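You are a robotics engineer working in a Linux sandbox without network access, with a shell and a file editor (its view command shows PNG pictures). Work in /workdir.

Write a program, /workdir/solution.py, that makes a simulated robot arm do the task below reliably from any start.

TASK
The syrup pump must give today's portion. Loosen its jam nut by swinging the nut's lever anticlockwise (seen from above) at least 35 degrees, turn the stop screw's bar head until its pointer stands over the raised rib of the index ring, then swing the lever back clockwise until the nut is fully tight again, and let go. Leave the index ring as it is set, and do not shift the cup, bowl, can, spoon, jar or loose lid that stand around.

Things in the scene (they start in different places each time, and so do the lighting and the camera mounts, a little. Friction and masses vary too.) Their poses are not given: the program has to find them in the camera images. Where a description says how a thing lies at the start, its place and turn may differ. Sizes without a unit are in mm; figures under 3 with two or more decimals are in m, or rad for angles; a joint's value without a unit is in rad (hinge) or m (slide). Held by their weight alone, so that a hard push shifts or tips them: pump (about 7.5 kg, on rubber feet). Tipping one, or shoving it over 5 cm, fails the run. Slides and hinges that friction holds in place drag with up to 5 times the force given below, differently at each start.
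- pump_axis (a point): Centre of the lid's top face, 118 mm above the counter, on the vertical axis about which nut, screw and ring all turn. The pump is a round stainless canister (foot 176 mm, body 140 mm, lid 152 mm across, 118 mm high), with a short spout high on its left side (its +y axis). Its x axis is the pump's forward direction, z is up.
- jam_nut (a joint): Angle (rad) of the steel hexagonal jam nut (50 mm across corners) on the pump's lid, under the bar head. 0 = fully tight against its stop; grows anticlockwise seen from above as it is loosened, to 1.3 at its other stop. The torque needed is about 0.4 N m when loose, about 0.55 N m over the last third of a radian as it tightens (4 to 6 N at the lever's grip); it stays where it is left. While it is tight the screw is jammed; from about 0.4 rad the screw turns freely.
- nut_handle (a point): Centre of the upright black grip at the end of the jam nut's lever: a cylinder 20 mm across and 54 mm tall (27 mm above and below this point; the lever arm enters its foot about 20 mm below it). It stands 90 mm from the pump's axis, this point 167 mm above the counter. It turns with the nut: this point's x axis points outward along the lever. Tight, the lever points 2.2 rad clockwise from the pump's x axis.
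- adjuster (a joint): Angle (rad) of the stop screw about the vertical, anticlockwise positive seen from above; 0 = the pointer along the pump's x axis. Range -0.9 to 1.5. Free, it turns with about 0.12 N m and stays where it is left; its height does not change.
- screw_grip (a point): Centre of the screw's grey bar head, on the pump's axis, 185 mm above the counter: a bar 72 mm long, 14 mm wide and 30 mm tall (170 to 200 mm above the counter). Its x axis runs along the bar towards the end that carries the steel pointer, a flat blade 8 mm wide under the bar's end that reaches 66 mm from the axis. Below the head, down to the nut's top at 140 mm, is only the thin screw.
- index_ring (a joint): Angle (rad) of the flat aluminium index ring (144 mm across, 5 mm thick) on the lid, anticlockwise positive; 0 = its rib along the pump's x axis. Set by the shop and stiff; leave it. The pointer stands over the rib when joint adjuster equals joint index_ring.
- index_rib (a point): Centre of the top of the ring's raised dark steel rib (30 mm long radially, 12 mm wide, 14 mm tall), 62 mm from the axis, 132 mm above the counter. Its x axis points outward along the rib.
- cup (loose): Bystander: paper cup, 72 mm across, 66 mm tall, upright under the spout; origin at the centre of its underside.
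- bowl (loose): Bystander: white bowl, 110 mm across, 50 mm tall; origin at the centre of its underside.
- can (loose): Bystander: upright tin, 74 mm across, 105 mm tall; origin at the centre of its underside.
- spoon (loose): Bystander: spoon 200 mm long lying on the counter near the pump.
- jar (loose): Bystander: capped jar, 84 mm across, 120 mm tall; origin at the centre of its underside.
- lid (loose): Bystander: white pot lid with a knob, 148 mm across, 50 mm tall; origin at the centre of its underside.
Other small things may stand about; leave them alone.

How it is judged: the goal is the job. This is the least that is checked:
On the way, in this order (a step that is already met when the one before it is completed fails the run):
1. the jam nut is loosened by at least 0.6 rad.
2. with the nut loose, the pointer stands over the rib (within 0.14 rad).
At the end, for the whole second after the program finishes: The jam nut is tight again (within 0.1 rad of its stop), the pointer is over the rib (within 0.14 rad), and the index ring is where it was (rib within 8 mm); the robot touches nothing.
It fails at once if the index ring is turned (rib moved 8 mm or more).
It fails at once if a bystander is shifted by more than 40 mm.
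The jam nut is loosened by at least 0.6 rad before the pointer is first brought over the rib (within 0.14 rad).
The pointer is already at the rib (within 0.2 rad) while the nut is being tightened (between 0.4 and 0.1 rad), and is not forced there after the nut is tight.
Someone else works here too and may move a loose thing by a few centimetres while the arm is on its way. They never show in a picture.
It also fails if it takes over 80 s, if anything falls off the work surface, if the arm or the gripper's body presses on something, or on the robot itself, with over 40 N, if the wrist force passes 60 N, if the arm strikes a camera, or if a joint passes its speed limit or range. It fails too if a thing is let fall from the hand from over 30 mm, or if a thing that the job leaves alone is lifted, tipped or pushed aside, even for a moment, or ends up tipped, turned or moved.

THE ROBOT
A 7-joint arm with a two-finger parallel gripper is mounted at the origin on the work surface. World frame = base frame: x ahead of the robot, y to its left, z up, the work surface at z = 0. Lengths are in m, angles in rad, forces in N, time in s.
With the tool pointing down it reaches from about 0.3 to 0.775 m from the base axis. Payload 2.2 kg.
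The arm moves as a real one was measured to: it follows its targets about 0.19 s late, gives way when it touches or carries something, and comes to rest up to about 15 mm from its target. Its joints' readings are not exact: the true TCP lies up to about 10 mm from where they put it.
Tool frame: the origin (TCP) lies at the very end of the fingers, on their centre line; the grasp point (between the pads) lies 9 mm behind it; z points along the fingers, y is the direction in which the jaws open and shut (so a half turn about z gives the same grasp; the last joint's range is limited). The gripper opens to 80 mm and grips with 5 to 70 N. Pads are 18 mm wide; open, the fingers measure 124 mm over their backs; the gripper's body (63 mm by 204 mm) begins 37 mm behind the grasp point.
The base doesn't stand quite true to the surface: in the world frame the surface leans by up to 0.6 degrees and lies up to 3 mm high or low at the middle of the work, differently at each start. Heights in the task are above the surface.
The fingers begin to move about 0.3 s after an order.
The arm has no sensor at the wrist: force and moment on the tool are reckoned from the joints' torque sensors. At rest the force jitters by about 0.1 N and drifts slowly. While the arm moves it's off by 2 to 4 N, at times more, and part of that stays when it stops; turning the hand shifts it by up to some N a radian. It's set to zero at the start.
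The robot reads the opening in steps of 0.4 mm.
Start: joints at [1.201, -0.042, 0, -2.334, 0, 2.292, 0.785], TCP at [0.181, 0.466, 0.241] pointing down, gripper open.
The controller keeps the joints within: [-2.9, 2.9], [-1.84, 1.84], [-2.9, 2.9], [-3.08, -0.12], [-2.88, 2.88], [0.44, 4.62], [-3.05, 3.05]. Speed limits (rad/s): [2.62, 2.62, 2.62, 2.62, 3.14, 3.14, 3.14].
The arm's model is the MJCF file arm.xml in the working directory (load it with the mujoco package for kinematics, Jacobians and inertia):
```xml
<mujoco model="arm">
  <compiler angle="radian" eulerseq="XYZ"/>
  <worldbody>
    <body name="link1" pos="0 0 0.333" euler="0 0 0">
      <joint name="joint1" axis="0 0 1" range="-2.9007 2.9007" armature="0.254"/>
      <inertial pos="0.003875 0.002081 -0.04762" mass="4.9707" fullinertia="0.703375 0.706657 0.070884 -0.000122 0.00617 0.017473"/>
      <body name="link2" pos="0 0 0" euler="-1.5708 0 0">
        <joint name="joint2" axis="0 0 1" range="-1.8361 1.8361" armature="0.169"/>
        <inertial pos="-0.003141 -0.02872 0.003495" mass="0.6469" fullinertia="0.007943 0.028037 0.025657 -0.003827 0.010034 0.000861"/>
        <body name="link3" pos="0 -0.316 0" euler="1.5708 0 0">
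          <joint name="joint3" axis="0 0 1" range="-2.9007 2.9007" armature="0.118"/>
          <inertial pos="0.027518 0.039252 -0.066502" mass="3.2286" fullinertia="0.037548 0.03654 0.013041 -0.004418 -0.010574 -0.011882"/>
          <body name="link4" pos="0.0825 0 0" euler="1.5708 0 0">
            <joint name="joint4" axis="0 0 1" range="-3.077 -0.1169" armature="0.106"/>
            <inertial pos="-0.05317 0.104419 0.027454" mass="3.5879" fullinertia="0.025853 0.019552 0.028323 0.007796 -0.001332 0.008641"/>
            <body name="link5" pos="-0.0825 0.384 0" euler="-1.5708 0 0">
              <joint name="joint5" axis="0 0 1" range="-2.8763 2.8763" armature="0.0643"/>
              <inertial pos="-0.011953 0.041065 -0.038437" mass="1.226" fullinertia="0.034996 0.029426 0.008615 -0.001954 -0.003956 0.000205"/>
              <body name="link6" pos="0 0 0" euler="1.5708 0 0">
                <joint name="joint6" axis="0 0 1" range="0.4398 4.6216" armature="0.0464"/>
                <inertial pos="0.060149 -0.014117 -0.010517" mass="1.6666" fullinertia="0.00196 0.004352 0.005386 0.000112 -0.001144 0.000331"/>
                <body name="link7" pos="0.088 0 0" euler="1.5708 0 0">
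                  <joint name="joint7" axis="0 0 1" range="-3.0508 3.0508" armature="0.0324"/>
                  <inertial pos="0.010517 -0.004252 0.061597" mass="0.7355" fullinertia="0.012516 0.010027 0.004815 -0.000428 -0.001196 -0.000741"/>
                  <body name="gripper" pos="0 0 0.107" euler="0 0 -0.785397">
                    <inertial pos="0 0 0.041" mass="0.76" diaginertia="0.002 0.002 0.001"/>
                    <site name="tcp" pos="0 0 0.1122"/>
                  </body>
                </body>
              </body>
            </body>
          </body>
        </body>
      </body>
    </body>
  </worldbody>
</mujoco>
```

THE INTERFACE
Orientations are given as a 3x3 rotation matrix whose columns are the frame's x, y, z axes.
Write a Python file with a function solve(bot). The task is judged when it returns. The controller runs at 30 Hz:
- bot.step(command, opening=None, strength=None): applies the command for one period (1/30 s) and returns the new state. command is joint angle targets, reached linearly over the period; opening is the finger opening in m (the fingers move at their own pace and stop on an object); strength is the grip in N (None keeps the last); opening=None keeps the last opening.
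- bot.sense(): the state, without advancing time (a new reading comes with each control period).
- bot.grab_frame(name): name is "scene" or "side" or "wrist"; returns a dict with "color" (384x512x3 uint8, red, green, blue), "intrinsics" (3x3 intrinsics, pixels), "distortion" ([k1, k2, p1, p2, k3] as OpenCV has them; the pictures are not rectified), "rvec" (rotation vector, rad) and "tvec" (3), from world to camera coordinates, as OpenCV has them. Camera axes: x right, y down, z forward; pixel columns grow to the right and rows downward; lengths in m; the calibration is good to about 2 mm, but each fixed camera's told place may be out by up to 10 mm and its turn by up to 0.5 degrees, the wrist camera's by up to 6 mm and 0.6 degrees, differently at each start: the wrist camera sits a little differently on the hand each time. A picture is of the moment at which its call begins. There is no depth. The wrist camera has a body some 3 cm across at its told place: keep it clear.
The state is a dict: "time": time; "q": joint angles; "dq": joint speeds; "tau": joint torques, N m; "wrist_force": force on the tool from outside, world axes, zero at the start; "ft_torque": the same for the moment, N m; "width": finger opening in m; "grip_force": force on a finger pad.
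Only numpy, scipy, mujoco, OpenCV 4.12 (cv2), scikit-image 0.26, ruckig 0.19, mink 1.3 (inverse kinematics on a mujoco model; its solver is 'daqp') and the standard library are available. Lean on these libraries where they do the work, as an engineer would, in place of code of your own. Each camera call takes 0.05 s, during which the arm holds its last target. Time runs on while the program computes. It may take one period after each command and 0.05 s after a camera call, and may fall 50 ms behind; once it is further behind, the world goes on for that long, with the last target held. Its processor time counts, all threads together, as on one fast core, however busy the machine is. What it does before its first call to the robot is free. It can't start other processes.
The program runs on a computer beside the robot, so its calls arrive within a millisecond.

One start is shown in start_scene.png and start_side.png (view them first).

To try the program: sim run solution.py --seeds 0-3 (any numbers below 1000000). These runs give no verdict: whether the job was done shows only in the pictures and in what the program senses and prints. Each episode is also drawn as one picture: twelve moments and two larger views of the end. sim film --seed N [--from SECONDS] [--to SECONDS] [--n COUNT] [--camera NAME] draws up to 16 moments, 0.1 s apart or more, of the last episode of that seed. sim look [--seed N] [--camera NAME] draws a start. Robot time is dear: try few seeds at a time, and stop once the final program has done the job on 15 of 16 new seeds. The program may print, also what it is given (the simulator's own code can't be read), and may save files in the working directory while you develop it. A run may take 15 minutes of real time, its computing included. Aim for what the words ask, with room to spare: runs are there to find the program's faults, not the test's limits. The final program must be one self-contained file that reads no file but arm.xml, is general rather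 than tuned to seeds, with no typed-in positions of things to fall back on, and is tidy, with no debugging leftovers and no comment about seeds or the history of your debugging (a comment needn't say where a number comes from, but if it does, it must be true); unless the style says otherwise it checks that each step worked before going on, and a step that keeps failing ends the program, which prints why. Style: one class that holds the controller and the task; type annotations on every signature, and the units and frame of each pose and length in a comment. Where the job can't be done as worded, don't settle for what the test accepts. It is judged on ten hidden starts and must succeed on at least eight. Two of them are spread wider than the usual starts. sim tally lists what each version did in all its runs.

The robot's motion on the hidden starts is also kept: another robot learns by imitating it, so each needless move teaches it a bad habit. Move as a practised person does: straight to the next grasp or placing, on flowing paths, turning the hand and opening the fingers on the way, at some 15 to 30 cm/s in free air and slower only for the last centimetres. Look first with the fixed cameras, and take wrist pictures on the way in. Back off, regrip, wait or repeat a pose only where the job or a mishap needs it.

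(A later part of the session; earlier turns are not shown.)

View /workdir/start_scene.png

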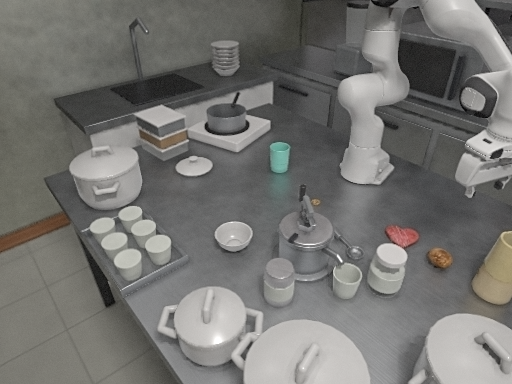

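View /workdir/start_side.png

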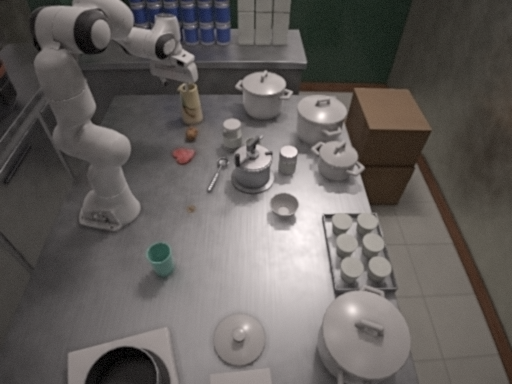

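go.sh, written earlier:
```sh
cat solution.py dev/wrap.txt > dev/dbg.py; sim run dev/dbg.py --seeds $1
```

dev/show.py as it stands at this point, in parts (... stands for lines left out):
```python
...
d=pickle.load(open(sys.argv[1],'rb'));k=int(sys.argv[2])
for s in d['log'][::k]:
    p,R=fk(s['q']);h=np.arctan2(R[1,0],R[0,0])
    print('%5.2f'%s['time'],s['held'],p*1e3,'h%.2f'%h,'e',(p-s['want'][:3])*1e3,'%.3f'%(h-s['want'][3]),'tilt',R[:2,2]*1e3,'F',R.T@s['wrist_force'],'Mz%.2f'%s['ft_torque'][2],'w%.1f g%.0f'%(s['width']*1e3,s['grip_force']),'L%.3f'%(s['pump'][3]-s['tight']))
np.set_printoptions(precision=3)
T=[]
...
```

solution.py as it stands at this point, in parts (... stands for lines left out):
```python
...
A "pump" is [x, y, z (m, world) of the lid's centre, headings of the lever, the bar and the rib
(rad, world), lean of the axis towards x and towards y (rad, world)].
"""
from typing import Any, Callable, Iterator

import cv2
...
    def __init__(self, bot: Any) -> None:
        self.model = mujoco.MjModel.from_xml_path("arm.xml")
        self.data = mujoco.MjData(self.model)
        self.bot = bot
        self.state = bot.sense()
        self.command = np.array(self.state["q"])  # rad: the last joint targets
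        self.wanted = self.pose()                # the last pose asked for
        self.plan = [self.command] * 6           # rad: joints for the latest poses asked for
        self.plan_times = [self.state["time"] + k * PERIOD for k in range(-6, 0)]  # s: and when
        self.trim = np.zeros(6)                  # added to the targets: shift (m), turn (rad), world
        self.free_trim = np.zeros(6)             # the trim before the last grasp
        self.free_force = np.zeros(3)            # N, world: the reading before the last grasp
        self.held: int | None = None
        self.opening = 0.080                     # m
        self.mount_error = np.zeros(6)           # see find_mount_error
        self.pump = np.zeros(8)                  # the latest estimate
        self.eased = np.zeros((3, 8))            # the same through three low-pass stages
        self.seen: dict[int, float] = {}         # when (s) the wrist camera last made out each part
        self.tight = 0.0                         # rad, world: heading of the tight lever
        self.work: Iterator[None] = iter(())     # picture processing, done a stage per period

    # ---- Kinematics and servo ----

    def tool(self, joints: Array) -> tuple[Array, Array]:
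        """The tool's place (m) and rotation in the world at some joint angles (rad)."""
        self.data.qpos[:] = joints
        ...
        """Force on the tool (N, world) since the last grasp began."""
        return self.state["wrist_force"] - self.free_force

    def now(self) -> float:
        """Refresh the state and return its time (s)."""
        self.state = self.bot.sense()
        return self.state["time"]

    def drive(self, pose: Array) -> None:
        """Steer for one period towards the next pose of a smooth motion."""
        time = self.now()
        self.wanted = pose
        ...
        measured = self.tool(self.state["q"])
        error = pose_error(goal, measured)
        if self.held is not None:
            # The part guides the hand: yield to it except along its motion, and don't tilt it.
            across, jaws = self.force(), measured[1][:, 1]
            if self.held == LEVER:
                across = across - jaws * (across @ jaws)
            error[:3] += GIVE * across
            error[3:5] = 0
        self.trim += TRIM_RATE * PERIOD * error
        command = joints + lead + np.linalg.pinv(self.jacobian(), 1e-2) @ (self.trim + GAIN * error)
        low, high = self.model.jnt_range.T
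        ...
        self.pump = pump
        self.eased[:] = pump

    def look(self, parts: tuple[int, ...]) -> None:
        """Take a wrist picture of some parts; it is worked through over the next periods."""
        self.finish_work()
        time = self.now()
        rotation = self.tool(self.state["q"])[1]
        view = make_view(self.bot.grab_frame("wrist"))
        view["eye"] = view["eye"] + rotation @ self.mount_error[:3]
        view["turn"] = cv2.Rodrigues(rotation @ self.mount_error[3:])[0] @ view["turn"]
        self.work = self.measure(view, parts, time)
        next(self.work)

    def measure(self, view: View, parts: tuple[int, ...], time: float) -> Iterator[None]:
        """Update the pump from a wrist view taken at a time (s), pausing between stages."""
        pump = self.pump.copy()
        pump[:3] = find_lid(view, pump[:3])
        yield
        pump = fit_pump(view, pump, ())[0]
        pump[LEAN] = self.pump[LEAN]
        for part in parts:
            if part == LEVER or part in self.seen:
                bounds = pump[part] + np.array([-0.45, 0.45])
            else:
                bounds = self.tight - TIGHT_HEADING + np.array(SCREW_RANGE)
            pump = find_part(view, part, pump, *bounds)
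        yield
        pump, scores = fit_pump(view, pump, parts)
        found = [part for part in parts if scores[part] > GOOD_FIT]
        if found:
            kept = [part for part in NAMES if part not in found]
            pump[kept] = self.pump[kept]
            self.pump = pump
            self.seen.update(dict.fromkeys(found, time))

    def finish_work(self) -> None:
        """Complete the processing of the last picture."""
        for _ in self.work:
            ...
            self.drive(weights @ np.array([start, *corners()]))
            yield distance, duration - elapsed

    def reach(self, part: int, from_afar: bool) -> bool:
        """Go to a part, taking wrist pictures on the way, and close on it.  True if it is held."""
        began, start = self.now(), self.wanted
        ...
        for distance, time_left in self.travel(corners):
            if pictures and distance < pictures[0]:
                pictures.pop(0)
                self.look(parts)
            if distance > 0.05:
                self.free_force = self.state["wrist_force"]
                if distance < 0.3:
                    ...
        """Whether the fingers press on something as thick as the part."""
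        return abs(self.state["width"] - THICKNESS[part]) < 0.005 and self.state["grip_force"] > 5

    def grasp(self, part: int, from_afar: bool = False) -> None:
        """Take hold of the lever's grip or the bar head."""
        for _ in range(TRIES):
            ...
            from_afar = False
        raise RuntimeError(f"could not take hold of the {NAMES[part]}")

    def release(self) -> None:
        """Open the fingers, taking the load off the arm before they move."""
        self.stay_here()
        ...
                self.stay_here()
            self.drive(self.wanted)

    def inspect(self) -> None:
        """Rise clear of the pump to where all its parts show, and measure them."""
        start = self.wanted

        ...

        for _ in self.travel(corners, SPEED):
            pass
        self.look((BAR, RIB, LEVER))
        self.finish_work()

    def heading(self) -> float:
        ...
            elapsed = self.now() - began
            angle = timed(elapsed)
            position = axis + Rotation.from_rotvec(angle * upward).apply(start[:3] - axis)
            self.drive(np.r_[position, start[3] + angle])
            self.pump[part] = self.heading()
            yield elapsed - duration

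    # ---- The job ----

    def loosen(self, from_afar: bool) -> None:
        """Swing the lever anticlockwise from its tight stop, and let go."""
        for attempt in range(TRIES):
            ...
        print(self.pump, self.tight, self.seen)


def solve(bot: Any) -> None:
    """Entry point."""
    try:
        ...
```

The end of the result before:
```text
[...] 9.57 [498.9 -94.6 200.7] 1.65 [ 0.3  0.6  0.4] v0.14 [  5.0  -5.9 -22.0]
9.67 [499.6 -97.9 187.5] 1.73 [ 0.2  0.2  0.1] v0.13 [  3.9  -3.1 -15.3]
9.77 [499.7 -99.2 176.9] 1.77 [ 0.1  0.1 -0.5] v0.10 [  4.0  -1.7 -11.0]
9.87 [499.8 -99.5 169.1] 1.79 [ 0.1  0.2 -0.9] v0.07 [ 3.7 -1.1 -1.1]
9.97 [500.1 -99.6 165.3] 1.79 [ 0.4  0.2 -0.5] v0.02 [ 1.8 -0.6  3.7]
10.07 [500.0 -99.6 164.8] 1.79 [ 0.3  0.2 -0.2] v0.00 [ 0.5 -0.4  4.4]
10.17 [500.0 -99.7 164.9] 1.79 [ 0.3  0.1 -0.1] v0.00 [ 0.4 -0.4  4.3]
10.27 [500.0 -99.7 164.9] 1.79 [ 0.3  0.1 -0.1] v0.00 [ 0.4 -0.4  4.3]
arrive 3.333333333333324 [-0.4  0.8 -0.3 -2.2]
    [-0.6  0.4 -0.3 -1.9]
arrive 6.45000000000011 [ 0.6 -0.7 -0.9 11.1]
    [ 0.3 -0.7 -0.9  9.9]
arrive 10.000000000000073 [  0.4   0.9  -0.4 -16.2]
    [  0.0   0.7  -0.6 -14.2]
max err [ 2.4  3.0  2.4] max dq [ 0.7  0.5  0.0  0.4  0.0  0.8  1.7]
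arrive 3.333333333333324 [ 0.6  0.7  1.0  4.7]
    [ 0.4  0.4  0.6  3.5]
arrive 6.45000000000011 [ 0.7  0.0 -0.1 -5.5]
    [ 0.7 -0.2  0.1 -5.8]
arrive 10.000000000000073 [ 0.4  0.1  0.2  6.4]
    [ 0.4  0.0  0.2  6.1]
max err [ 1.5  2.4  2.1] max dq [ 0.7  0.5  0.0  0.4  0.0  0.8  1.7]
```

```bash
cd /workdir; python - <<'E'
s=open('solution.py').read()
def rep(a,b):
    global s
    assert s.count(a)==1,a
    s=s.replace(a,b)
def between(a,b,new):
    global s
    i=s.index(a);j=s.index(b,i);s=s[:i]+new+s[j:]
between("        self.bot = bot\n","    # ---- Kinematics",'''        self.bot = bot
        self.state = bot.sense()
        self.command = np.array(self.state["q"])  # rad: the last joint targets
        self.wanted = self.pose()                 # the last pose asked for
        self.plan = [self.command] * 6            # rad: joints for the latest poses asked for
        self.plan_times = [self.state["time"] + k * PERIOD for k in range(-6, 0)]  # s: and when
        self.trim = np.zeros(6)                   # added to the targets: shift (m), turn (rad), world
        self.free_trim = np.zeros(6)              # the trim just before the last grasp
        self.free_force = np.zeros(3)             # N, world: the reading just before the last grasp
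        self.opening = 0.080                      # m between the pads, as ordered
        self.held: int | None = None              # the part between the closed fingers
        self.mount_error = np.zeros(6)            # see find_mount_error
        self.pump = np.zeros(8)                   # the latest estimate
        self.eased = np.zeros((3, 8))             # the same through three low-pass stages
        self.seen: set[int] = set()               # parts that the wrist camera has made out
        self.work: Iterator[None] = iter(())      # picture processing, done a stage per period
        self.tight = 0.0                          # rad, world: heading of the tight lever
        self.lever_moved = False
        self.locked = False                       # the nut has been tightened on the new setting

''')
rep('''    def drive(self, pose: Array) -> None:
        """Steer for one period towards the next pose of a smooth motion."""''','''    def drive(self, pose: Array, push: bool = False) -> None:
        """Steer for one period towards the next pose of a smooth motion.

        A held part guides the hand, which yields to it; with push, not along the jaws' travel.
        """''')
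between("            # The part guides the hand","        self.trim += TRIM",'''            force, jaws = self.force(), measured[1][:, 1]
            error[:3] += GIVE * (force - push * jaws * (force @ jaws))
            error[3:5] = 0
''')
rep('''    def now(self)''','''    def torque(self) -> float:
        """Moment (N m, anticlockwise) of the load on the tool about the pump's axis."""
        arm = self.pose()[:3] - self.pump[:3]
        return self.state["ft_torque"][2] + np.cross(arm, self.force())[2]

    def now(self)''')
between("    def look(","    def finish_work",'''    def look(self, parts: tuple[int, ...]) -> None:
        """Take a wrist picture of some parts; it is worked through over the next periods."""
        self.finish_work()
        rotation = self.tool(self.state["q"])[1]
        view = make_view(self.bot.grab_frame("wrist"))
        view["eye"] = view["eye"] + rotation @ self.mount_error[:3]
        view["turn"] = cv2.Rodrigues(rotation @ self.mount_error[3:])[0] @ view["turn"]
        self.work = self.measure(view, parts)
        next(self.work)

    def measure(self, view: View, parts: tuple[int, ...]) -> Iterator[None]:
        """Update the pump from a wrist view of some parts, pausing between stages."""
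        pump = self.pump.copy()
        pump[:3] = find_lid(view, pump[:3])
        yield
        pump = fit_pump(view, pump, ())[0]
        pump[LEAN] = self.pump[LEAN]
        for part in parts:
            if part in self.seen:
                bounds = pump[part] + np.array([-0.25, 0.25])
            elif part == LEVER:
                bounds = pump[part] + np.array([-0.7, 0.7])
            else:
                bounds = self.tight - TIGHT_HEADING + np.array(SCREW_RANGE)
            pump = find_part(view, part, pump, *bounds)
        yield
        pump, scores = fit_pump(view, pump, parts)
        found = {part for part in parts if scores[part] > GOOD_FIT}
        if found:
            kept = list(NAMES.keys() - found)
            pump[kept] = self.pump[kept]
            self.pump, self.seen = pump, self.seen | found

''')
between("    def reach(","    def holds",'''    def reach(self, part: int) -> bool:
        """Go to a part, taking wrist pictures on the way, and close on it.  True if it is held."""
        start = self.wanted
        from_afar = np.linalg.norm(start[:2] - self.pump[:2]) > 0.15

        def corners() -> list[Array]:
            goal = self.over(part, GRASP_HEIGHT[part])
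            if from_afar:
                view = self.over(part, VIEW_HEIGHT + 0.03, 0.03)
                lift = 0.65 * start + 0.35 * view
                lift[2] = view[2]
                return [lift, view, self.over(part, VIEW_HEIGHT - 0.01), goal]
            above = self.over(part, CLEAR_HEIGHT)
            return [np.r_[start[:2], max(above[2], start[2]), start[3]], above, goal]

        pictures = [0.20, 0.135] if from_afar else [0.10]  # m still to go when they are taken
        parts = (BAR, RIB, LEVER) if from_afar else (BAR, RIB if part == BAR else LEVER)
        for distance, time_left in self.travel(corners):
            if pictures and distance < pictures[0]:
                pictures.pop(0)
                self.look(parts)
            if self.seen == NAMES.keys():
                self.opening = OPENING if time_left > FINGER_DELAY else 0.0
            elif distance < 0.075:
                return False
            if distance > 0.06:
                self.free_force = self.state["wrist_force"]
            elif self.force()[2] > 15:
                return False
        return self.close(part)

    def close(self, part: int) -> bool:
        """Wait for the closing fingers to stop.  True if they hold something of the part's size."""
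        deadline, widths = self.now() + 2.0, []
        while self.now() < deadline:
            widths.append(self.state["width"])
            if self.held is None and widths[-1] < THICKNESS[part] + 0.014:
                self.held, self.free_trim = part, self.trim.copy()
                self.free_force = self.state["wrist_force"]
            if self.state["grip_force"] > STRENGTH / 2 and np.ptp(widths[-2:]) < 0.0005:
                break
            self.drive(self.wanted)
        self.stay_here()
        return self.holds(part)

''')
between("    def grasp(","    def release",'''    def grasp(self, part: int) -> bool:
        """Take hold of a part; failing that, back off and measure the pump afresh."""
        if self.reach(part):
            return True
        print(f"could not take hold of the {NAMES[part]}")
        self.release()
        self.inspect((BAR, LEVER) if self.aimed() else (BAR, RIB, LEVER))
        return False

''')
rep('''    def inspect(self) -> None:
        """Rise clear of the pump to where all its parts show, and measure them."""''','''    def inspect(self, parts: tuple[int, ...]) -> None:
        """Rise clear of the pump to where all of it shows, and measure some of its parts."""''')
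rep('''        self.look((BAR, RIB, LEVER))
        self.finish_work()''','''        self.look(parts)
        self.finish_work()''')
rep("self.drive(np.r_[position, start[3] + angle])","self.drive(np.r_[position, start[3] + angle], push=part == LEVER)")
between("    def loosen(","def solve(",'''    def aimed(self) -> bool:
        """Whether the pointer has been brought over the rib."""
        return self.lever_moved and abs(self.pump[BAR] - self.pump[RIB]) < 0.09

    def loosen(self) -> None:
        """Swing the lever anticlockwise from its tight stop, and let go."""
        if not self.grasp(LEVER):
            return
        if not self.lever_moved:
            self.tight, self.lever_moved = self.heading(), True
        self.locked = False
        for late in self.turn(self.tight + LOOSEN, 0.8):
            if late > 1.5 or (late > -0.05 and self.pump[LEVER] > self.tight + LOOSEN - 0.05):
                break
        self.release()

    def aim(self) -> None:
        """Turn the bar head until the pointer stands over the rib, and let go."""
        if not self.grasp(BAR):
            return
        for late in self.turn(self.pump[RIB], 1.1):
            if late > 1.5 or (late > -0.05 and abs(self.pump[BAR] - self.pump[RIB]) < 0.025):
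                break
        self.release()

    def tighten(self) -> None:
        """Swing the lever clockwise until it is felt against its stop, let go and check."""
        if not self.grasp(LEVER):
            return
        stopped = False
        if self.aimed():
            trail = []  # the lever's heading (rad) and its resistance (N m) at each period
            for late in self.turn(self.tight - 0.16, 0.8, slow_part=0.21):
                trail.append((self.pump[LEVER], self.torque()))
                moved, rise = np.subtract(trail[-1], trail[-6:][0])
                stopped = (self.pump[LEVER] < self.tight + 0.04 and moved > -0.012
                           and (rise > 0.4 or late > 0))
                if stopped or late > 1.5:
                    break
        self.release()
        if stopped:
            self.inspect((BAR, LEVER))
            self.locked = self.pump[LEVER] < self.tight + 0.07

    def next_step(self) -> Callable[[], None] | None:
        """What the measured state of the pump calls for next; None when the job is done."""
        if self.aimed():
            return None if self.locked else self.tighten
        loose = self.lever_moved and self.pump[LEVER] > self.tight + LOOSEN - 0.12
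        return self.aim if loose else self.loosen

    def run(self) -> None:
        """Do the job; a step is repeated only if its result does not show."""
        self.survey()
        tried: Counter[str] = Counter()
        while (step := self.next_step()) is not None:
            tried[step.__name__] += 1
            if tried[step.__name__] > TRIES:
                raise RuntimeError(f"the step '{step.__name__}' failed {TRIES} times")
            step()
        print(f"Done in {tried.total()} steps: pointer {self.pump[BAR] - self.pump[RIB]:+.3f} rad "
              f"from the rib, lever {self.pump[LEVER] - self.tight:+.3f} rad from tight.")


''')
rep("from typing import","from collections import Counter\nfrom typing import")
open('solution.py','w').write(s)
E
sed -i "s/'Mz%.2f'%s\['ft_torque'\]\[2\]/'Mz%.2f T%.2f'%(s['ft_torque'][2],s['ft_torque'][2]+np.cross(p-s['pump'][:3],s['wrist_force'])[2])/" dev/show.py
rm data/run_*; sh dev/go.sh 1-3; python dev/show.py data/run_0.57* 3
```

```text
seed 1: ran (16.93 s)
  peaks (forces smoothed over 0.04 s; joint_speed as a share of its limit): {'wrist_N': 10.88, 'joint_speed': 0.55}
  printed:
    Done in 3 steps: pointer +0.010 rad from the rib, lever +0.004 rad from tight.
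    data/run_0.570_0.136.pkl
seed 2: ran (17.37 s)
  peaks (forces smoothed over 0.04 s; joint_speed as a share of its limit): {'wrist_N': 7.48, 'joint_speed': 0.56}
  printed:
    Done in 3 steps: pointer +0.016 rad from the rib, lever +0.010 rad from tight.
    data/run_0.498_0.160.pkl
seed 3: ran (17.31 s, 0.07 s of it while the program computed)
  peaks (forces smoothed over 0.04 s; joint_speed as a share of its limit): {'wrist_N': 10.03, 'joint_speed': 0.56}
  printed:
    Done in 3 steps: pointer +0.019 rad from the rib, lever -0.009 rad from tight.
    data/run_0.516_-0.018.pkl
seed 1 drawn, picture: /workdir/pics/film_28_1.png
seed 2 drawn, picture: /workdir/pics/film_28_2.png
seed 3 drawn, picture: /workdir/pics/film_28_3.png
3 run
 0.18 None [ 180.2  465.0  239.9] h1.20 e [-0.1  0.1 -0.0] -0.000 tilt [-1.1 -2.9] F [ 0.0  0.0  0.0] Mz-0.00 T-0.01 w80.3 g0 L0.000
 0.28 None [ 180.2  465.0  239.9] h1.20 e [-1.5  1.4 -0.9] -0.001 tilt [-1.1 -2.7] F [ 0.5 -0.2  0.2] Mz0.03 T-0.21 w80.3 g0 L0.000
 0.38 None [ 181.5  464.2  240.3] h1.20 e [-4.1  4.3 -2.7] -0.001 tilt [-0.8 -2.0] F [ 0.7 -0.5  1.7] Mz-0.00 T-0.27 w80.3 g0 L0.000
 0.48 None [ 186.1  460.1  242.3] h1.21 e [-7.7  7.8 -5.4] -0.001 tilt [-0.3 -0.6] F [ 2.7 -1.2  0.8] Mz0.08 T-0.99 w80.3 g0 L0.000
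 0.58 None [ 194.9  451.4  246.9] h1.21 e [-12.3  11.5  -8.1] -0.003 tilt [-0.3 -0.7] F [ 1.9 -1.5  1.6] Mz0.08 T-0.56 w79.9 g0 L0.000
 0.68 None [ 208.5  438.3  254.9] h1.22 e [-16.1  14.7  -9.3] -0.005 tilt [-0.1 -0.2] F [ 1.4 -1.9  1.4] Mz0.12 T-0.18 w79.9 g0 L0.000
 0.78 None [ 226.0  421.9  265.0] h1.23 e [-17.8  16.2  -8.4] -0.006 tilt [ 0.4  0.8] F [ 2.1 -1.9  0.5] Mz0.19 T-0.40 w79.9 g0 L0.000
 0.88 None [ 245.3  404.0  275.0] h1.24 e [-17.9  16.4  -6.9] -0.006 tilt [ 1.0  1.6] F [ 1.9 -1.0  0.7] Mz0.12 T-0.49 w79.9 g0 L0.000
 0.98 None [ 264.9  385.8  283.9] h1.25 e [-18.0  16.5  -5.8] -0.007 tilt [ 1.1  1.5] F [ 1.1 -0.8 -0.4] Mz0.10 T-0.20 w79.9 g0 L0.000
 1.08 None [ 284.2  367.4  291.0] h1.26 e [-18.5  16.5  -5.7] -0.008 tilt [ 0.5  0.6] F [ 1.3 -0.4 -0.6] Mz0.06 T-0.33 w79.9 g0 L0.000
 1.18 None [ 303.3  348.7  296.8] h1.27 e [-19.3  16.4  -6.1] -0.008 tilt [-0.7 -0.9] F [ 1.7 -1.3  0.1] Mz0.14 T-0.23 w79.9 g0 L0.000
 1.28 None [ 323.0  330.4  302.3] h1.28 e [-19.7  16.8  -5.8] -0.008 tilt [-1.4 -1.5] F [ 1.7 -0.8 -0.5] Mz0.10 T-0.30 w79.9 g0 L0.000
 1.38 None [ 343.2  312.1  307.6] h1.29 e [-19.7  17.4  -4.8] -0.008 tilt [-1.5 -1.4] F [ 2.3 -0.1 -0.3] Mz0.07 T-0.55 w79.9 g0 L0.000
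 1.48 None [ 363.5  293.5  312.7] h1.30 e [-19.7  17.6  -3.1] -0.008 tilt [-1.2 -1.0] F [ 1.3 -0.5 -1.4] Mz0.08 T-0.19 w79.9 g0 L0.000
 1.58 None [ 384.2  274.8  316.4] h1.31 e [-19.3  18.0  -1.8] -0.009 tilt [-1.2 -0.9] F [ 2.0 -0.6  0.7] Mz0.09 T-0.30 w79.9 g0 L0.000
 1.68 None [ 404.9  256.1  318.4] h1.32 e [-19.0  18.2  -1.2] -0.009 tilt [-1.4 -0.9] F [ 1.5 -0.9  0.5] Mz0.11 T-0.11 w79.9 g0 L0.000
 1.78 None [ 425.7  237.2  319.1] h1.33 e [-18.7  18.4  -0.8] -0.009 tilt [-1.3 -0.7] F [ 2.0 -0.8 -0.2] Mz0.10 T-0.18 w79.9 g0 L0.000
 1.88 None [ 446.4  218.2  319.1] h1.34 e [-18.2  18.7  -0.6] -0.009 tilt [-0.1 -0.0] F [ 2.0  0.2 -0.7] Mz0.03 T-0.26 w79.9 g0 L0.000
 1.98 None [ 466.7  198.9  318.8] h1.35 e [-17.8  19.0  -0.3] -0.009 tilt [ 1.1  0.5] F [ 1.3 -0.0 -0.6] Mz0.05 T-0.10 w79.9 g0 L0.000
 2.08 None [ 486.3  179.1  318.4] h1.36 e [-17.6  19.2   0.4] -0.009 tilt [ 0.9  0.3] F [ 3.1 -0.8  0.8] Mz0.14 T-0.12 w79.9 g0 L0.000
 2.18 None [ 505.5  158.9  317.7] h1.37 e [-17.2  19.6   1.5] -0.009 tilt [ 0.6  0.2] F [ 1.6 -0.7  0.0] Mz0.10 T-0.00 w79.9 g0 L0.000
 2.28 None [ 524.3  138.1  316.2] h1.38 e [-15.8  20.2   3.1] -0.008 tilt [ 1.7  0.4] F [ 2.6 -1.1 -0.1] Mz0.18 T0.05 w79.9 g0 L0.000
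 2.43 None [ 548.1  107.0  311.1] h1.39 e [-8.9 18.6  5.7] -0.007 tilt [ 0.6  0.1] F [ 2.8  0.1 -0.1] Mz0.08 T0.04 w79.9 g0 L-0.005
 2.53 None [ 557.6   88.2  305.4] h1.40 e [-0.4 16.9  8.8] -0.002 tilt [ 1.9  0.3] F [ 2.2  0.6  0.3] Mz0.07 T0.09 w79.9 g0 L-0.005
 2.68 None [ 558.2   61.3  289.8] h1.39 e [  3.6   9.1  21.3] -0.002 tilt [ 5.5  0.6] F [ 1.1  1.3 -0.4] Mz0.00 T0.09 w79.9 g0 L-0.005
 2.78 None [ 555.3   49.3  271.6] h1.39 e [  2.8   5.6  29.7] -0.003 tilt [ 6.1  0.6] F [ 2.3  0.7 -2.3] Mz0.01 T0.07 w75.3 g0 L-0.005
 2.88 None [ 552.9   41.7  243.8] h1.39 e [  1.7   2.7  28.2] -0.002 tilt [ 4.8  0.4] F [ 0.3  0.0 -1.5] Mz0.02 T0.02 w65.9 g0 L-0.005
 2.98 None [ 550.9   38.2  213.8] h1.39 e [  0.3   1.4  19.3] -0.001 tilt [ 0.4  0.1] F [ 0.9  0.5  0.3] Mz-0.02 T0.02 w56.2 g0 L-0.005
 3.08 None [ 549.7   37.0  189.5] h1.39 e [-0.6  1.0  9.2] -0.002 tilt [-3.3 -0.2] F [ 1.0 -0.0  0.6] Mz0.03 T0.03 w47.6 g0 L-0.005
 3.18 None [ 549.6   37.0  174.6] h1.39 e [-0.5  1.3  3.4] -0.002 tilt [-4.0 -0.2] F [ 1.1  0.3  0.1] Mz-0.01 T0.02 w46.0 g0 L-0.005
 3.28 None [ 550.3   37.0  167.5] h1.39 e [ 0.2  1.5  2.3] -0.002 tilt [-2.0 -0.1] F [ 1.5  0.8 -0.6] Mz-0.02 T0.05 w46.0 g0 L-0.005
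 3.38 None [ 551.0   37.1  164.7] h1.39 e [ 0.9  1.6  2.1] -0.002 tilt [ 0.4  0.1] F [ 1.7 -0.4 -1.2] Mz0.07 T0.04 w46.0 g0 L-0.005
 3.48 None [ 551.1   37.1  164.4] h1.39 e [ 1.1  1.6  2.1] -0.002 tilt [ 1.1  0.1] F [ 2.1  0.3 -2.0] Mz0.04 T0.07 w46.0 g0 L-0.005
 3.58 None [ 551.1   37.1  164.3] h1.39 e [ 1.0  1.6  2.1] -0.002 tilt [ 1.0  0.1] F [ 2.5  0.5 -1.0] Mz0.02 T0.06 w39.8 g0 L-0.005
 3.68 3 [ 550.8   37.0  164.1] h1.39 e [ 0.8  1.6  1.8] -0.002 tilt [ 0.5  0.1] F [ 2.3  0.6 -0.4] Mz0.01 T0.06 w30.4 g0 L-0.005
 3.78 3 [ 550.4   37.0  163.7] h1.39 e [ 0.3  1.5  1.4] -0.002 tilt [-0.5 -0.0] F [ 2.6 -0.9 -0.6] Mz0.05 T-0.03 w20.3 g1 L-0.005
 3.88 3 [ 550.3   36.9  163.6] h1.39 e [-0.0  0.0 -0.0] -0.000 tilt [-0.7 -0.0] F [ 3.6  0.7 -0.9] Mz0.08 T0.14 w19.1 g60 L0.000
 3.98 3 [ 550.3   36.9  163.7] h1.39 e [-0.4  0.1 -0.0] -0.005 tilt [-0.7 -0.0] F [ 3.6  0.7 -0.9] Mz0.07 T0.13 w19.1 g60 L-0.000
 4.08 3 [ 550.4   37.0  163.7] h1.40 e [-2.1  0.4  0.0] -0.019 tilt [-0.6 -0.0] F [ 4.3  1.2  1.7] Mz-0.14 T-0.03 w19.1 g60 L0.000
 4.18 3 [ 552.1   36.7  163.7] h1.42 e [-4.1  0.6 -0.0] -0.040 tilt [ 0.8  0.1] F [ 0.9  1.8 -0.7] Mz-0.30 T-0.14 w19.1 g60 L0.010
 4.28 3 [ 556.5   36.2  163.7] h1.47 e [-5.7  0.5 -0.0] -0.057 tilt [ 0.8  0.1] F [ 2.9  0.2 -0.1] Mz-0.18 T-0.17 w19.1 g60 L0.051
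 4.38 3 [ 562.9   35.7  163.7] h1.54 e [-6.2  0.1 -0.1] -0.062 tilt [ 0.0  0.0] F [ 2.7  1.1  0.6] Mz-0.31 T-0.21 w19.1 g60 L0.117
 4.48 3 [ 570.2   35.8  163.7] h1.62 e [-6.0 -0.3 -0.1] -0.061 tilt [-0.5  0.0] F [ 1.2  3.0 -0.3] Mz-0.53 T-0.27 w19.1 g60 L0.198
 4.58 3 [ 577.1   36.3  163.6] h1.70 e [-6.0 -1.0 -0.2] -0.063 tilt [-1.2 -0.0] F [ 3.9  1.6 -0.8] Mz-0.48 T-0.34 w19.1 g60 L0.279
 4.68 3 [ 583.9   37.4  163.6] h1.78 e [-6.2 -1.5 -0.2] -0.068 tilt [-1.7 -0.0] F [ 3.0  2.2  0.4] Mz-0.54 T-0.34 w19.1 g60 L0.356
 4.78 3 [ 590.6   39.1  163.6] h1.86 e [-6.1 -2.1 -0.3] -0.071 tilt [-1.6 -0.0] F [ 2.4  3.8  0.3] Mz-0.68 T-0.35 w19.1 g60 L0.434
 4.88 3 [ 597.4   41.3  163.6] h1.93 e [-5.8 -2.6 -0.3] -0.073 tilt [-1.6 -0.0] F [ 1.8  4.2 -0.9] Mz-0.71 T-0.34 w19.1 g60 L0.514
 4.98 3 [ 604.1   44.0  163.7] h2.01 e [-5.3 -3.0 -0.3] -0.072 tilt [-1.5 -0.0] F [ 1.2  3.8 -0.8] Mz-0.70 T-0.36 w19.1 g60 L0.595
 5.08 3 [ 610.4   47.2  163.7] h2.09 e [-3.9 -2.8 -0.4] -0.060 tilt [-1.2 -0.0] F [ 2.5  5.8 -0.6] Mz-0.80 T-0.28 w19.1 g60 L0.676
 5.18 3 [ 615.3   50.1  163.7] h2.15 e [-2.0 -2.0 -0.4] -0.041 tilt [-1.2 -0.0] F [ 1.8  5.5 -0.9] Mz-0.74 T-0.25 w19.1 g60 L0.747
 5.28 3 [ 618.1   51.9  163.7] h2.18 e [-0.6 -1.1 -0.4] -0.025 tilt [-1.0  0.0] F [ 1.9  6.0  0.0] Mz-0.77 T-0.24 w19.1 g60 L0.794
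 5.38 3 [ 618.8   52.5  163.7] h2.19 e [-0.1 -0.8 -0.4] -0.018 tilt [-0.4  0.1] F [ 2.0  6.1 -0.4] Mz-0.80 T-0.26 w19.1 g60 L0.813
 5.48 None [ 618.8   52.5  163.7] h2.19 e [ 0.0  0.0 -0.0] -0.000 tilt [-0.4  0.1] F [ 2.0  5.9 -0.6] Mz-0.73 T-0.21 w19.1 g60 L0.813
 5.58 None [ 618.8   52.5  163.7] h2.19 e [ 0.0  0.0 -0.0] -0.001 tilt [-0.4  0.1] F [ 1.9  5.7 -0.7] Mz-0.63 T-0.11 w19.1 g60 L0.813
 5.68 None [ 618.8   52.5  163.7] h2.19 e [-0.0 -0.0 -0.0] -0.001 tilt [-0.4  0.1] F [ 2.2  5.5 -0.8] Mz-0.56 T-0.07 w19.1 g60 L0.813
 5.78 None [ 618.8   52.4  163.7] h2.19 e [-0.0 -0.0 -0.0] -0.001 tilt [-0.4  0.1] F [ 2.3  3.5 -0.9] Mz-0.21 T0.11 w25.0 g0 L0.813
 5.88 None [ 618.8   52.4  163.7] h2.19 e [-0.0 -0.0 -0.2] -0.001 tilt [-0.4  0.0] F [ 2.7  3.4 -0.7] Mz-0.21 T0.10 w34.7 g0 L0.813
 5.98 None [ 618.8   52.4  163.7] h2.19 e [ 0.0 -0.0 -2.6] -0.000 tilt [-0.4  0.1] F [ 3.2  2.9 -0.6] Mz-0.17 T0.09 w43.7 g0 L0.813
 6.08 None [ 618.2   52.4  164.8] h2.19 e [-0.4 -0.4 -9.5] 0.004 tilt [-2.7 -0.1] F [ 2.3  4.7  0.3] Mz-0.31 T0.11 w45.6 g0 L0.813
 6.18 None [ 616.8   52.3  171.7] h2.18 e [ -0.6  -2.1 -17.0] 0.018 tilt [-6.7 -0.5] F [ 2.6  4.5  3.1] Mz-0.29 T0.11 w46.0 g0 L0.813
 6.28 None [ 615.7   53.2  186.5] h2.16 e [  1.8  -5.8 -19.5] 0.047 tilt [-6.2 -0.5] F [ 3.0  4.1  2.9] Mz-0.22 T0.14 w46.0 g0 L0.813
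 6.38 None [ 613.3   57.8  205.7] h2.09 e [  5.7  -9.6 -14.1] 0.080 tilt [-1.9 -0.1] F [ 1.3  4.1 -0.3] Mz-0.25 T0.09 w46.0 g0 L0.813
 6.48 None [ 608.4   66.9  222.4] h1.97 e [  8.9 -11.5  -4.6] 0.096 tilt [ 3.1  0.4] F [ 0.5  4.5  0.0] Mz-0.30 T0.01 w46.0 g0 L0.813
 6.58 None [ 600.5   78.8  231.3] h1.83 e [  9.6 -11.1   2.5] 0.094 tilt [ 5.6  0.8] F [ 1.0  3.2 -1.6] Mz-0.21 T-0.02 w46.0 g0 L0.813
 6.73 None [ 586.6   97.2  230.7] h1.62 e [ 8.3 -9.8  7.3] 0.093 tilt [ 5.5  1.0] F [ 1.1  2.2 -0.7] Mz-0.22 T-0.14 w46.0 g0 L0.813
 6.83 None [ 578.4  107.5  224.5] h1.51 e [ 6.9 -8.6 10.8] 0.093 tilt [ 4.6  0.9] F [ 1.7  1.6 -1.3] Mz-0.09 T-0.04 w46.0 g0 L0.813
 6.93 None [ 571.3  116.1  213.6] h1.40 e [ 3.7 -5.4 12.2] 0.043 tilt [ 3.2  0.7] F [ 1.7  1.7 -1.7] Mz-0.21 T-0.18 w46.0 g0 L0.813
 7.03 None [ 566.8  122.0  200.9] h1.35 e [ 0.8 -1.7  9.7] 0.016 tilt [ 1.1  0.3] F [ 1.0  0.5  0.8] Mz-0.08 T-0.08 w46.0 g0 L0.813
 7.13 None [ 564.8  125.0  190.2] h1.34 e [-0.6  0.5  6.8] 0.017 tilt [-0.2  0.0] F [ 1.1 -0.0 -1.5] Mz-0.01 T-0.02 w46.0 g0 L0.813
 7.23 None [ 564.7  125.5  182.3] h1.34 e [-0.6  0.8  3.8] 0.020 tilt [-0.1  0.0] F [ 1.0  1.1 -0.9] Mz-0.05 T-0.05 w46.0 g0 L0.813
 7.33 None [ 565.0  125.6  177.8] h1.34 e [-0.3  0.8  0.5] 0.019 tilt [-0.2  0.0] F [ 1.2  0.3 -1.2] Mz0.02 T0.02 w46.0 g0 L0.813
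 7.43 None [ 565.0  125.6  177.1] h1.34 e [-0.3  0.8 -0.2] 0.019 tilt [-0.8 -0.1] F [ 0.7  0.5 -2.1] Mz-0.01 T-0.01 w44.9 g0 L0.813
 7.53 None [ 565.0  125.6  177.1] h1.34 e [-0.3  0.8 -0.2] 0.019 tilt [-0.8 -0.1] F [ 0.9 -0.2 -1.4] Mz0.03 T0.03 w36.7 g0 L0.813
 7.63 None [ 565.0  125.6  177.1] h1.34 e [-0.3  0.8 -0.2] 0.019 tilt [-0.8 -0.1] F [ 1.0  0.2 -1.0] Mz0.01 T0.00 w26.9 g0 L0.813
 7.73 4 [ 565.0  125.5  177.1] h1.34 e [-0.3  0.7 -0.2] 0.019 tilt [-0.8 -0.1] F [ 1.1  1.1 -2.2] Mz-0.02 T-0.02 w17.2 g0 L0.813
 7.83 4 [ 565.1  125.4  177.2] h1.34 e [ 0.0  0.0  0.0] -0.001 tilt [-0.7 -0.1] F [ 2.4  1.3 -0.7] Mz-0.04 T-0.05 w14.0 g60 L0.813
 7.93 4 [ 565.1  125.4  177.2] h1.34 e [-0.0 -0.0  0.0] 0.004 tilt [-0.7 -0.1] F [ 2.1  1.7 -0.5] Mz-0.06 T-0.07 w14.0 g60 L0.813
 8.03 4 [ 565.1  125.4  177.2] h1.34 e [-0.0 -0.0  0.0] 0.027 tilt [-0.7 -0.1] F [ 2.1  1.4 -1.0] Mz0.09 T0.09 w14.0 g60 L0.813
 8.13 4 [ 565.1  125.4  177.2] h1.31 e [-0.1 -0.0 -0.0] 0.057 tilt [-0.7 -0.1] F [ 2.7  0.3 -1.5] Mz0.15 T0.15 w14.0 g60 L0.813
 8.23 4 [ 565.1  125.4  177.2] h1.24 e [-0.1  0.0  0.0] 0.078 tilt [-0.7 -0.1] F [ 1.3 -4.9 -2.7] Mz0.30 T0.30 w14.0 g60 L0.813
 8.33 4 [ 564.8  125.5  177.2] h1.13 e [-0.4  0.1 -0.0] 0.083 tilt [-1.5 -0.2] F [-1.0 -4.2 -3.8] Mz0.14 T0.15 w14.0 g61 L0.813
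 8.43 4 [ 564.6  125.7  177.2] h1.02 e [-0.8  0.3 -0.0] 0.079 tilt [-2.2 -0.3] F [-2.1 -5.1 -1.8] Mz0.19 T0.19 w14.0 g61 L0.813
 8.53 4 [ 564.3  125.8  177.2] h0.91 e [-1.1  0.4 -0.0] 0.080 tilt [-2.5 -0.2] F [-3.3 -6.0 -2.8] Mz0.28 T0.28 w14.0 g61 L0.813
 8.63 4 [ 564.0  126.0  177.2] h0.80 e [-1.4  0.6 -0.0] 0.085 tilt [-2.7 -0.2] F [-3.4 -5.3 -3.3] Mz0.22 T0.23 w14.0 g61 L0.813
 8.73 4 [ 563.8  126.2  177.2] h0.70 e [-1.7  0.9  0.0] 0.088 tilt [-2.8 -0.1] F [-3.3 -4.4 -2.0] Mz0.20 T0.20 w14.0 g61 L0.813
 8.83 4 [ 563.6  126.5  177.2] h0.59 e [-1.9  1.1  0.0] 0.082 tilt [-3.0  0.0] F [-5.5 -4.7 -2.4] Mz0.18 T0.19 w14.0 g61 L0.813
 8.93 4 [ 563.5  126.7  177.2] h0.50 e [-2.1  1.3  0.0] 0.059 tilt [-3.1  0.1] F [-5.0 -4.2 -0.4] Mz0.13 T0.14 w14.0 g61 L0.813
 9.03 4 [ 563.4  126.8  177.2] h0.44 e [-2.2  1.5  0.0] 0.036 tilt [-3.1  0.2] F [-5.0 -3.8 -1.5] Mz0.12 T0.13 w14.0 g61 L0.813
 9.13 4 [ 563.3  126.9  177.2] h0.42 e [-2.3  1.6  0.0] 0.023 tilt [-3.2  0.2] F [-5.5 -2.7 -2.3] Mz0.02 T0.03 w14.0 g61 L0.813
 9.23 None [ 563.3  126.9  177.2] h0.41 e [-0.0 -0.0  0.0] -0.000 tilt [-3.2  0.2] F [-5.0 -2.7 -2.2] Mz0.04 T0.05 w14.0 g61 L0.813
 9.33 None [ 563.3  127.0  177.2] h0.42 e [ 0.0  0.0  0.0] 0.002 tilt [-3.2  0.2] F [-4.8 -2.2 -2.4] Mz0.01 T0.02 w14.0 g62 L0.813
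 9.43 None [ 563.3  127.0  177.2] h0.42 e [-0.0  0.0 -0.0] 0.000 tilt [-3.2  0.2] F [-4.9 -1.9 -2.4] Mz-0.03 T-0.02 w14.0 g62 L0.813
 9.53 None [ 563.3  127.1  177.2] h0.42 e [-0.0  0.1  0.0] 0.001 tilt [-3.2  0.2] F [-3.1 -1.9 -2.6] Mz-0.01 T-0.00 w17.6 g1 L0.813
 9.63 None [ 563.2  127.2  177.2] h0.42 e [-0.0  0.2 -0.0] 0.001 tilt [-3.2  0.2] F [-3.0 -1.0 -1.4] Mz-0.01 T-0.00 w26.5 g0 L0.813
 9.73 None [ 563.2  127.2  177.2] h0.42 e [-0.0  0.2 -1.3] 0.001 tilt [-3.2  0.2] F [-2.8 -0.8 -1.6] Mz0.01 T0.01 w36.7 g0 L0.813
 9.83 None [ 563.3  127.2  177.8] h0.42 e [-0.2  0.5 -6.4] -0.004 tilt [-2.6  0.3] F [-3.3 -0.4 -0.2] Mz-0.04 T-0.03 w44.5 g0 L0.813
 9.93 None [ 562.6  127.0  182.5] h0.44 e [ -1.8   1.6 -12.8] -0.022 tilt [-4.1 -0.0] F [-3.5 -0.8  2.3] Mz-0.04 T-0.03 w45.6 g0 L0.813
10.03 None [ 563.3  125.9  193.5] h0.48 e [ -3.7   3.9 -14.2] -0.061 tilt [-4.4 -0.1] F [-2.6 -1.2  1.6] Mz-0.03 T-0.03 w46.0 g0 L0.813
10.13 None [ 566.5  122.3  207.4] h0.58 e [ -4.6   5.8 -10.2] -0.095 tilt [-2.4  0.3] F [-1.4 -0.7  0.6] Mz-0.04 T-0.04 w46.0 g0 L0.813
10.23 None [ 571.2  116.4  219.3] h0.72 e [-4.6  6.3 -4.5] -0.101 tilt [ 0.1  0.8] F [-1.5 -2.1 -0.1] Mz0.13 T0.11 w46.0 g0 L0.813
10.33 None [ 576.3  109.6  226.4] h0.88 e [-4.4  6.0 -0.8] -0.099 tilt [ 1.2  1.0] F [ 0.1 -1.7  1.4] Mz0.16 T0.16 w46.0 g0 L0.813
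10.43 None [ 580.6  102.8  229.9] h1.03 e [-4.9  5.7  0.9] -0.105 tilt [ 1.0  0.9] F [ 1.1 -1.6 -0.1] Mz0.17 T0.18 w46.0 g0 L0.813
10.53 None [ 585.2   96.3  230.7] h1.18 e [-5.2  5.8  1.2] -0.114 tilt [ 0.4  0.9] F [ 1.6 -2.4  0.8] Mz0.25 T0.25 w46.0 g0 L0.813
10.63 None [ 590.1   90.1  230.0] h1.33 e [-5.2  6.1  1.0] -0.121 tilt [ 0.1  0.8] F [ 2.4 -1.5 -0.8] Mz0.19 T0.22 w46.0 g0 L0.813
10.73 None [ 595.4   83.8  228.6] h1.48 e [-4.7  6.4  1.4] -0.127 tilt [ 0.9  1.0] F [ 2.9  0.7 -0.2] Mz0.01 T0.14 w46.0 g0 L0.813
10.83 None [ 600.6   77.3  226.3] h1.64 e [-4.3  6.5  3.0] -0.130 tilt [ 1.1  1.1] F [ 3.8  1.5 -0.4] Mz-0.03 T0.17 w46.0 g0 L0.813
10.98 None [ 607.9   67.4  220.2] h1.86 e [-4.0  5.9  8.6] -0.135 tilt [ 1.0  1.1] F [ 3.2  2.8 -0.7] Mz-0.07 T0.19 w46.0 g0 L0.813
11.08 None [ 612.4   61.7  212.7] h1.99 e [-3.0  4.7 13.3] -0.120 tilt [ 2.9  1.3] F [ 3.6  3.1 -1.6] Mz-0.15 T0.15 w46.0 g0 L0.822
11.18 None [ 615.8   56.8  200.4] h2.11 e [-1.5  2.2 13.5] -0.065 tilt [ 3.6  1.4] F [ 3.4  4.6 -1.1] Mz-0.25 T0.16 w46.0 g0 L0.822
11.28 None [ 617.9   53.8  186.5] h2.17 e [-0.2  0.0  9.5] -0.035 tilt [ 2.3  1.4] F [ 1.3  4.1 -0.6] Mz-0.26 T0.11 w46.0 g0 L0.822
11.38 None [ 619.0   52.9  175.2] h2.18 e [ 0.6 -0.5  5.6] -0.032 tilt [ 1.0  1.3] F [ 2.8  5.9 -1.6] Mz-0.40 T0.13 w46.0 g0 L0.822
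11.48 None [ 619.5   53.0  167.2] h2.18 e [ 1.0 -0.4  1.9] -0.033 tilt [ 0.4  1.3] F [ 2.0  5.0 -0.6] Mz-0.36 T0.10 w46.0 g0 L0.822
11.58 None [ 619.6   53.0  163.4] h2.18 e [ 1.2 -0.5 -0.9] -0.033 tilt [-0.2  1.3] F [ 2.7  5.8 -0.1] Mz-0.38 T0.15 w46.0 g0 L0.822
11.68 None [ 619.6   53.0  163.3] h2.18 e [ 1.1 -0.5 -1.0] -0.033 tilt [-0.3  1.3] F [ 2.4  5.0 -0.4] Mz-0.31 T0.14 w42.5 g0 L0.822
11.78 None [ 619.6   53.0  163.3] h2.18 e [ 1.1 -0.5 -1.0] -0.032 tilt [-0.3  1.3] F [ 2.6  4.6  0.1] Mz-0.31 T0.11 w33.5 g0 L0.822
11.88 3 [ 619.6   53.0  163.3] h2.19 e [ 1.1 -0.5 -1.0] -0.026 tilt [-0.3  1.3] F [ 1.8  4.5 -0.2] Mz-0.33 T0.08 w23.8 g0 L0.822
11.98 3 [ 619.5   52.9  163.3] h2.19 e [ 1.0 -0.6 -1.1] -0.021 tilt [-0.5  1.1] F [ 2.0  3.0 -1.8] Mz-0.40 T-0.13 w19.1 g60 L0.822
12.08 3 [ 619.5   52.9  163.3] h2.20 e [ 0.2  0.1  0.0] 0.005 tilt [-0.5  1.1] F [ 1.6  3.0 -1.8] Mz-0.44 T-0.17 w19.1 g60 L0.827
12.18 3 [ 619.5   52.9  163.3] h2.19 e [ 1.1  0.9  0.0] 0.011 tilt [-0.6  1.1] F [ 1.5  3.9 -1.2] Mz-0.20 T0.15 w19.1 g60 L0.826
12.28 3 [ 618.8   52.4  163.3] h2.17 e [ 3.1  2.2  0.0] 0.030 tilt [-1.2  1.1] F [ 2.5  5.2 -1.6] Mz0.07 T0.54 w19.1 g60 L0.823
12.38 3 [ 616.0   50.4  163.3] h2.14 e [ 4.8  3.1  0.1] 0.051 tilt [-1.0  1.1] F [ 2.7  6.2  0.6] Mz-0.02 T0.55 w19.1 g60 L0.795
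12.48 3 [ 610.7   47.2  163.3] h2.07 e [ 5.6  3.3  0.1] 0.060 tilt [ 0.0  1.1] F [ 4.0  5.5  0.0] Mz0.04 T0.55 w19.1 g60 L0.737
12.58 3 [ 604.0   43.8  163.3] h1.99 e [ 5.5  2.9  0.2] 0.058 tilt [ 0.6  1.1] F [ 4.2  5.7  0.3] Mz0.01 T0.53 w19.1 g60 L0.657
12.68 3 [ 597.0   41.0  163.3] h1.91 e [ 5.5  2.5  0.2] 0.057 tilt [ 1.1  1.1] F [ 3.0  4.0  0.2] Mz0.10 T0.47 w19.1 g60 L0.573
12.78 3 [ 590.3   38.9  163.3] h1.83 e [ 5.7  2.3  0.3] 0.060 tilt [ 1.7  1.0] F [ 3.7  3.2  1.4] Mz0.19 T0.49 w19.1 g60 L0.493
12.88 3 [ 583.5   37.3  163.3] h1.75 e [ 6.1  2.0  0.4] 0.064 tilt [ 2.2  1.0] F [ 3.2  3.8  0.6] Mz0.15 T0.49 w19.1 g60 L0.416
12.98 3 [ 576.6   36.2  163.3] h1.68 e [ 6.4  1.7  0.5] 0.068 tilt [ 2.6  1.0] F [ 0.9  4.0  0.5] Mz0.10 T0.46 w19.1 g60 L0.338
13.08 3 [ 569.8   35.7  163.3] h1.60 e [ 6.7  1.4  0.6] 0.069 tilt [ 3.9  1.0] F [ 3.5  3.7  0.5] Mz0.30 T0.64 w19.1 g60 L0.261
13.18 3 [ 563.3   35.5  163.3] h1.53 e [ 6.2  0.9  0.7] 0.061 tilt [ 5.3  1.1] F [ 5.0  2.5  0.8] Mz0.48 T0.71 w19.1 g60 L0.188
13.28 3 [ 558.1   35.8  163.3] h1.47 e [ 4.9  0.8  0.7] 0.046 tilt [ 6.6  1.1] F [ 5.3  3.7  0.0] Mz0.47 T0.81 w19.1 g60 L0.124
13.38 3 [ 554.8   36.2  163.3] h1.43 e [ 3.9  0.9  0.8] 0.036 tilt [ 7.6  1.2] F [ 3.9  4.1  0.3] Mz0.44 T0.82 w19.1 g60 L0.080
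13.48 3 [ 553.0   36.4  163.3] h1.41 e [ 3.9  0.8  0.8] 0.037 tilt [ 7.6  1.2] F [ 6.2  4.5  0.1] Mz0.51 T0.92 w19.1 g60 L0.056
13.58 3 [ 551.5   36.6  163.3] h1.39 e [ 4.2  0.7  0.8] 0.038 tilt [ 7.2  1.1] F [ 4.6  4.0  0.8] Mz0.54 T0.90 w19.1 g60 L0.039
13.68 3 [ 549.6   36.9  163.2] h1.37 e [ 4.1  0.6  0.8] 0.036 tilt [ 7.2  1.1] F [ 5.6  3.8  0.2] Mz0.63 T0.98 w19.1 g60 L0.019
13.78 3 [ 547.7   37.3  163.2] h1.35 e [ 3.9  0.6  0.9] 0.034 tilt [ 8.0  1.2] F [ 5.5  7.6  4.1] Mz0.62 T1.32 w19.1 g60 L-0.003
13.88 3 [ 547.6   37.4  163.2] h1.33 e [ 5.6  0.3  0.9] 0.036 tilt [ 13.5   1.5] F [ 5.6  7.2  2.0] Mz1.09 T1.76 w19.1 g60 L-0.011
13.98 3 [ 547.6   37.7  163.2] h1.31 e [ 7.3  0.2  0.9] 0.031 tilt [ 17.1   1.8] F [ 6.1  8.9  1.2] Mz0.81 T1.64 w19.1 g60 L-0.012
14.08 3 [ 547.6   38.1  163.2] h1.28 e [ 9.1  0.0  0.9] 0.026 tilt [ 21.6   2.2] F [  5.8  10.7   1.0] Mz0.64 T1.63 w19.1 g60 L-0.013
14.18 None [ 547.2   38.2  163.2] h1.27 e [-0.2  0.1  0.1] -0.002 tilt [ 24.5   2.3] F [ 4.1  6.9  1.1] Mz0.79 T1.43 w19.1 g60 L-0.014
14.28 None [ 547.2   38.2  163.3] h1.27 e [ 0.0  0.0  0.0] -0.000 tilt [ 17.9   1.7] F [ 3.2  4.2  2.3] Mz0.80 T1.20 w19.1 g60 L-0.014
14.38 None [ 547.3   38.2  163.4] h1.27 e [ 0.0 -0.0  0.0] 0.000 tilt [ 11.7   1.2] F [ 1.6  2.7  2.4] Mz0.81 T1.07 w19.1 g60 L-0.014
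14.48 None [ 547.0   38.4  163.2] h1.27 e [-0.3  0.2 -0.1] -0.003 tilt [ 9.3  1.1] F [ 0.3  0.3  0.9] Mz-0.02 T0.00 w25.0 g0 L-0.014
14.58 None [ 546.4   38.4  163.0] h1.27 e [-0.9  0.2 -0.6] -0.006 tilt [ 6.6  0.9] F [ 1.7  1.1  0.3] Mz-0.07 T0.05 w34.7 g0 L-0.014
14.68 None [ 545.9   38.4  163.0] h1.27 e [-1.4  0.2 -2.9] -0.006 tilt [ 3.4  0.6] F [ 2.0  1.2  0.3] Mz-0.06 T0.06 w43.7 g0 L-0.014
14.78 None [ 544.9   38.3  165.0] h1.27 e [-2.4 -0.1 -9.0] -0.006 tilt [-7.3 -0.1] F [ 0.8  1.2  1.8] Mz-0.07 T0.04 w45.6 g0 L-0.014
14.88 None [ 545.3   38.3  173.5] h1.27 e [ -2.1  -0.7 -15.6] -0.008 tilt [-12.9  -0.6] F [ 1.1  0.0  2.6] Mz0.03 T0.04 w46.0 g0 L-0.014
14.98 None [ 547.1   38.5  189.6] h1.27 e [ -0.6  -2.8 -21.3] -0.015 tilt [-10.8  -0.6] F [-0.5  1.6  2.6] Mz-0.11 T0.02 w46.0 g0 L-0.014
15.08 None [ 548.6   40.8  212.3] h1.27 e [  0.1  -5.9 -23.5] -0.025 tilt [-7.1 -0.5] F [-0.6  0.5  2.1] Mz-0.01 T0.02 w46.0 g0 L-0.014
15.18 None [ 549.7   47.2  237.7] h1.30 e [ -0.0  -8.1 -17.5] -0.028 tilt [-4.0 -0.5] F [ 0.7  0.4  0.4] Mz0.01 T0.05 w46.0 g0 L-0.014
15.28 None [ 550.8   56.8  258.0] h1.33 e [-0.3 -7.8 -7.6] -0.023 tilt [-1.3 -0.4] F [ 1.2  0.3 -0.5] Mz0.01 T0.03 w46.0 g0 L-0.014
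15.38 None [ 551.5   66.6  268.9] h1.36 e [-0.6 -4.2 -0.5] -0.011 tilt [ 0.1 -0.3] F [ 0.7  1.2  0.4] Mz-0.08 T-0.01 w46.0 g0 L-0.014
15.48 None [ 551.7   72.8  271.8] h1.38 e [-0.6  0.0  1.7] -0.000 tilt [-0.3 -0.3] F [ 0.6  0.9 -0.2] Mz-0.07 T-0.02 w46.0 g0 L-0.014
15.58 None [ 551.6   73.9  271.8] h1.38 e [-0.8  1.0  1.6] 0.001 tilt [-0.5 -0.4] F [ 0.1  0.9  1.4] Mz-0.06 T-0.01 w46.0 g0 L-0.014
2.28 [ 567.141  123.976  118.142] [-1.746  1.314  0.421 -0.004 -0.000] {4: 0.55, 5: 0.55, 3: 0.64}
2.57 [ 566.073  124.032  117.261] [-1.747  1.320  0.387 -0.006  0.001] {4: 0.66, 5: 0.66, 3: 0.66}
6.65 [ 565.571  124.734  117.316] [-0.934  1.325  0.392 -0.005  0.001] {4: 0.58, 5: 0.58}
10.87 [ 565.033  124.814  117.617] [-0.926  0.409  0.392 -0.015  0.014] {4: 0.62, 3: 0.62}
15.58 [ 565.325  124.753  117.339] [-1.743  0.402  0.392 -0.014  0.012] {4: 0.66, 3: 0.66}
```

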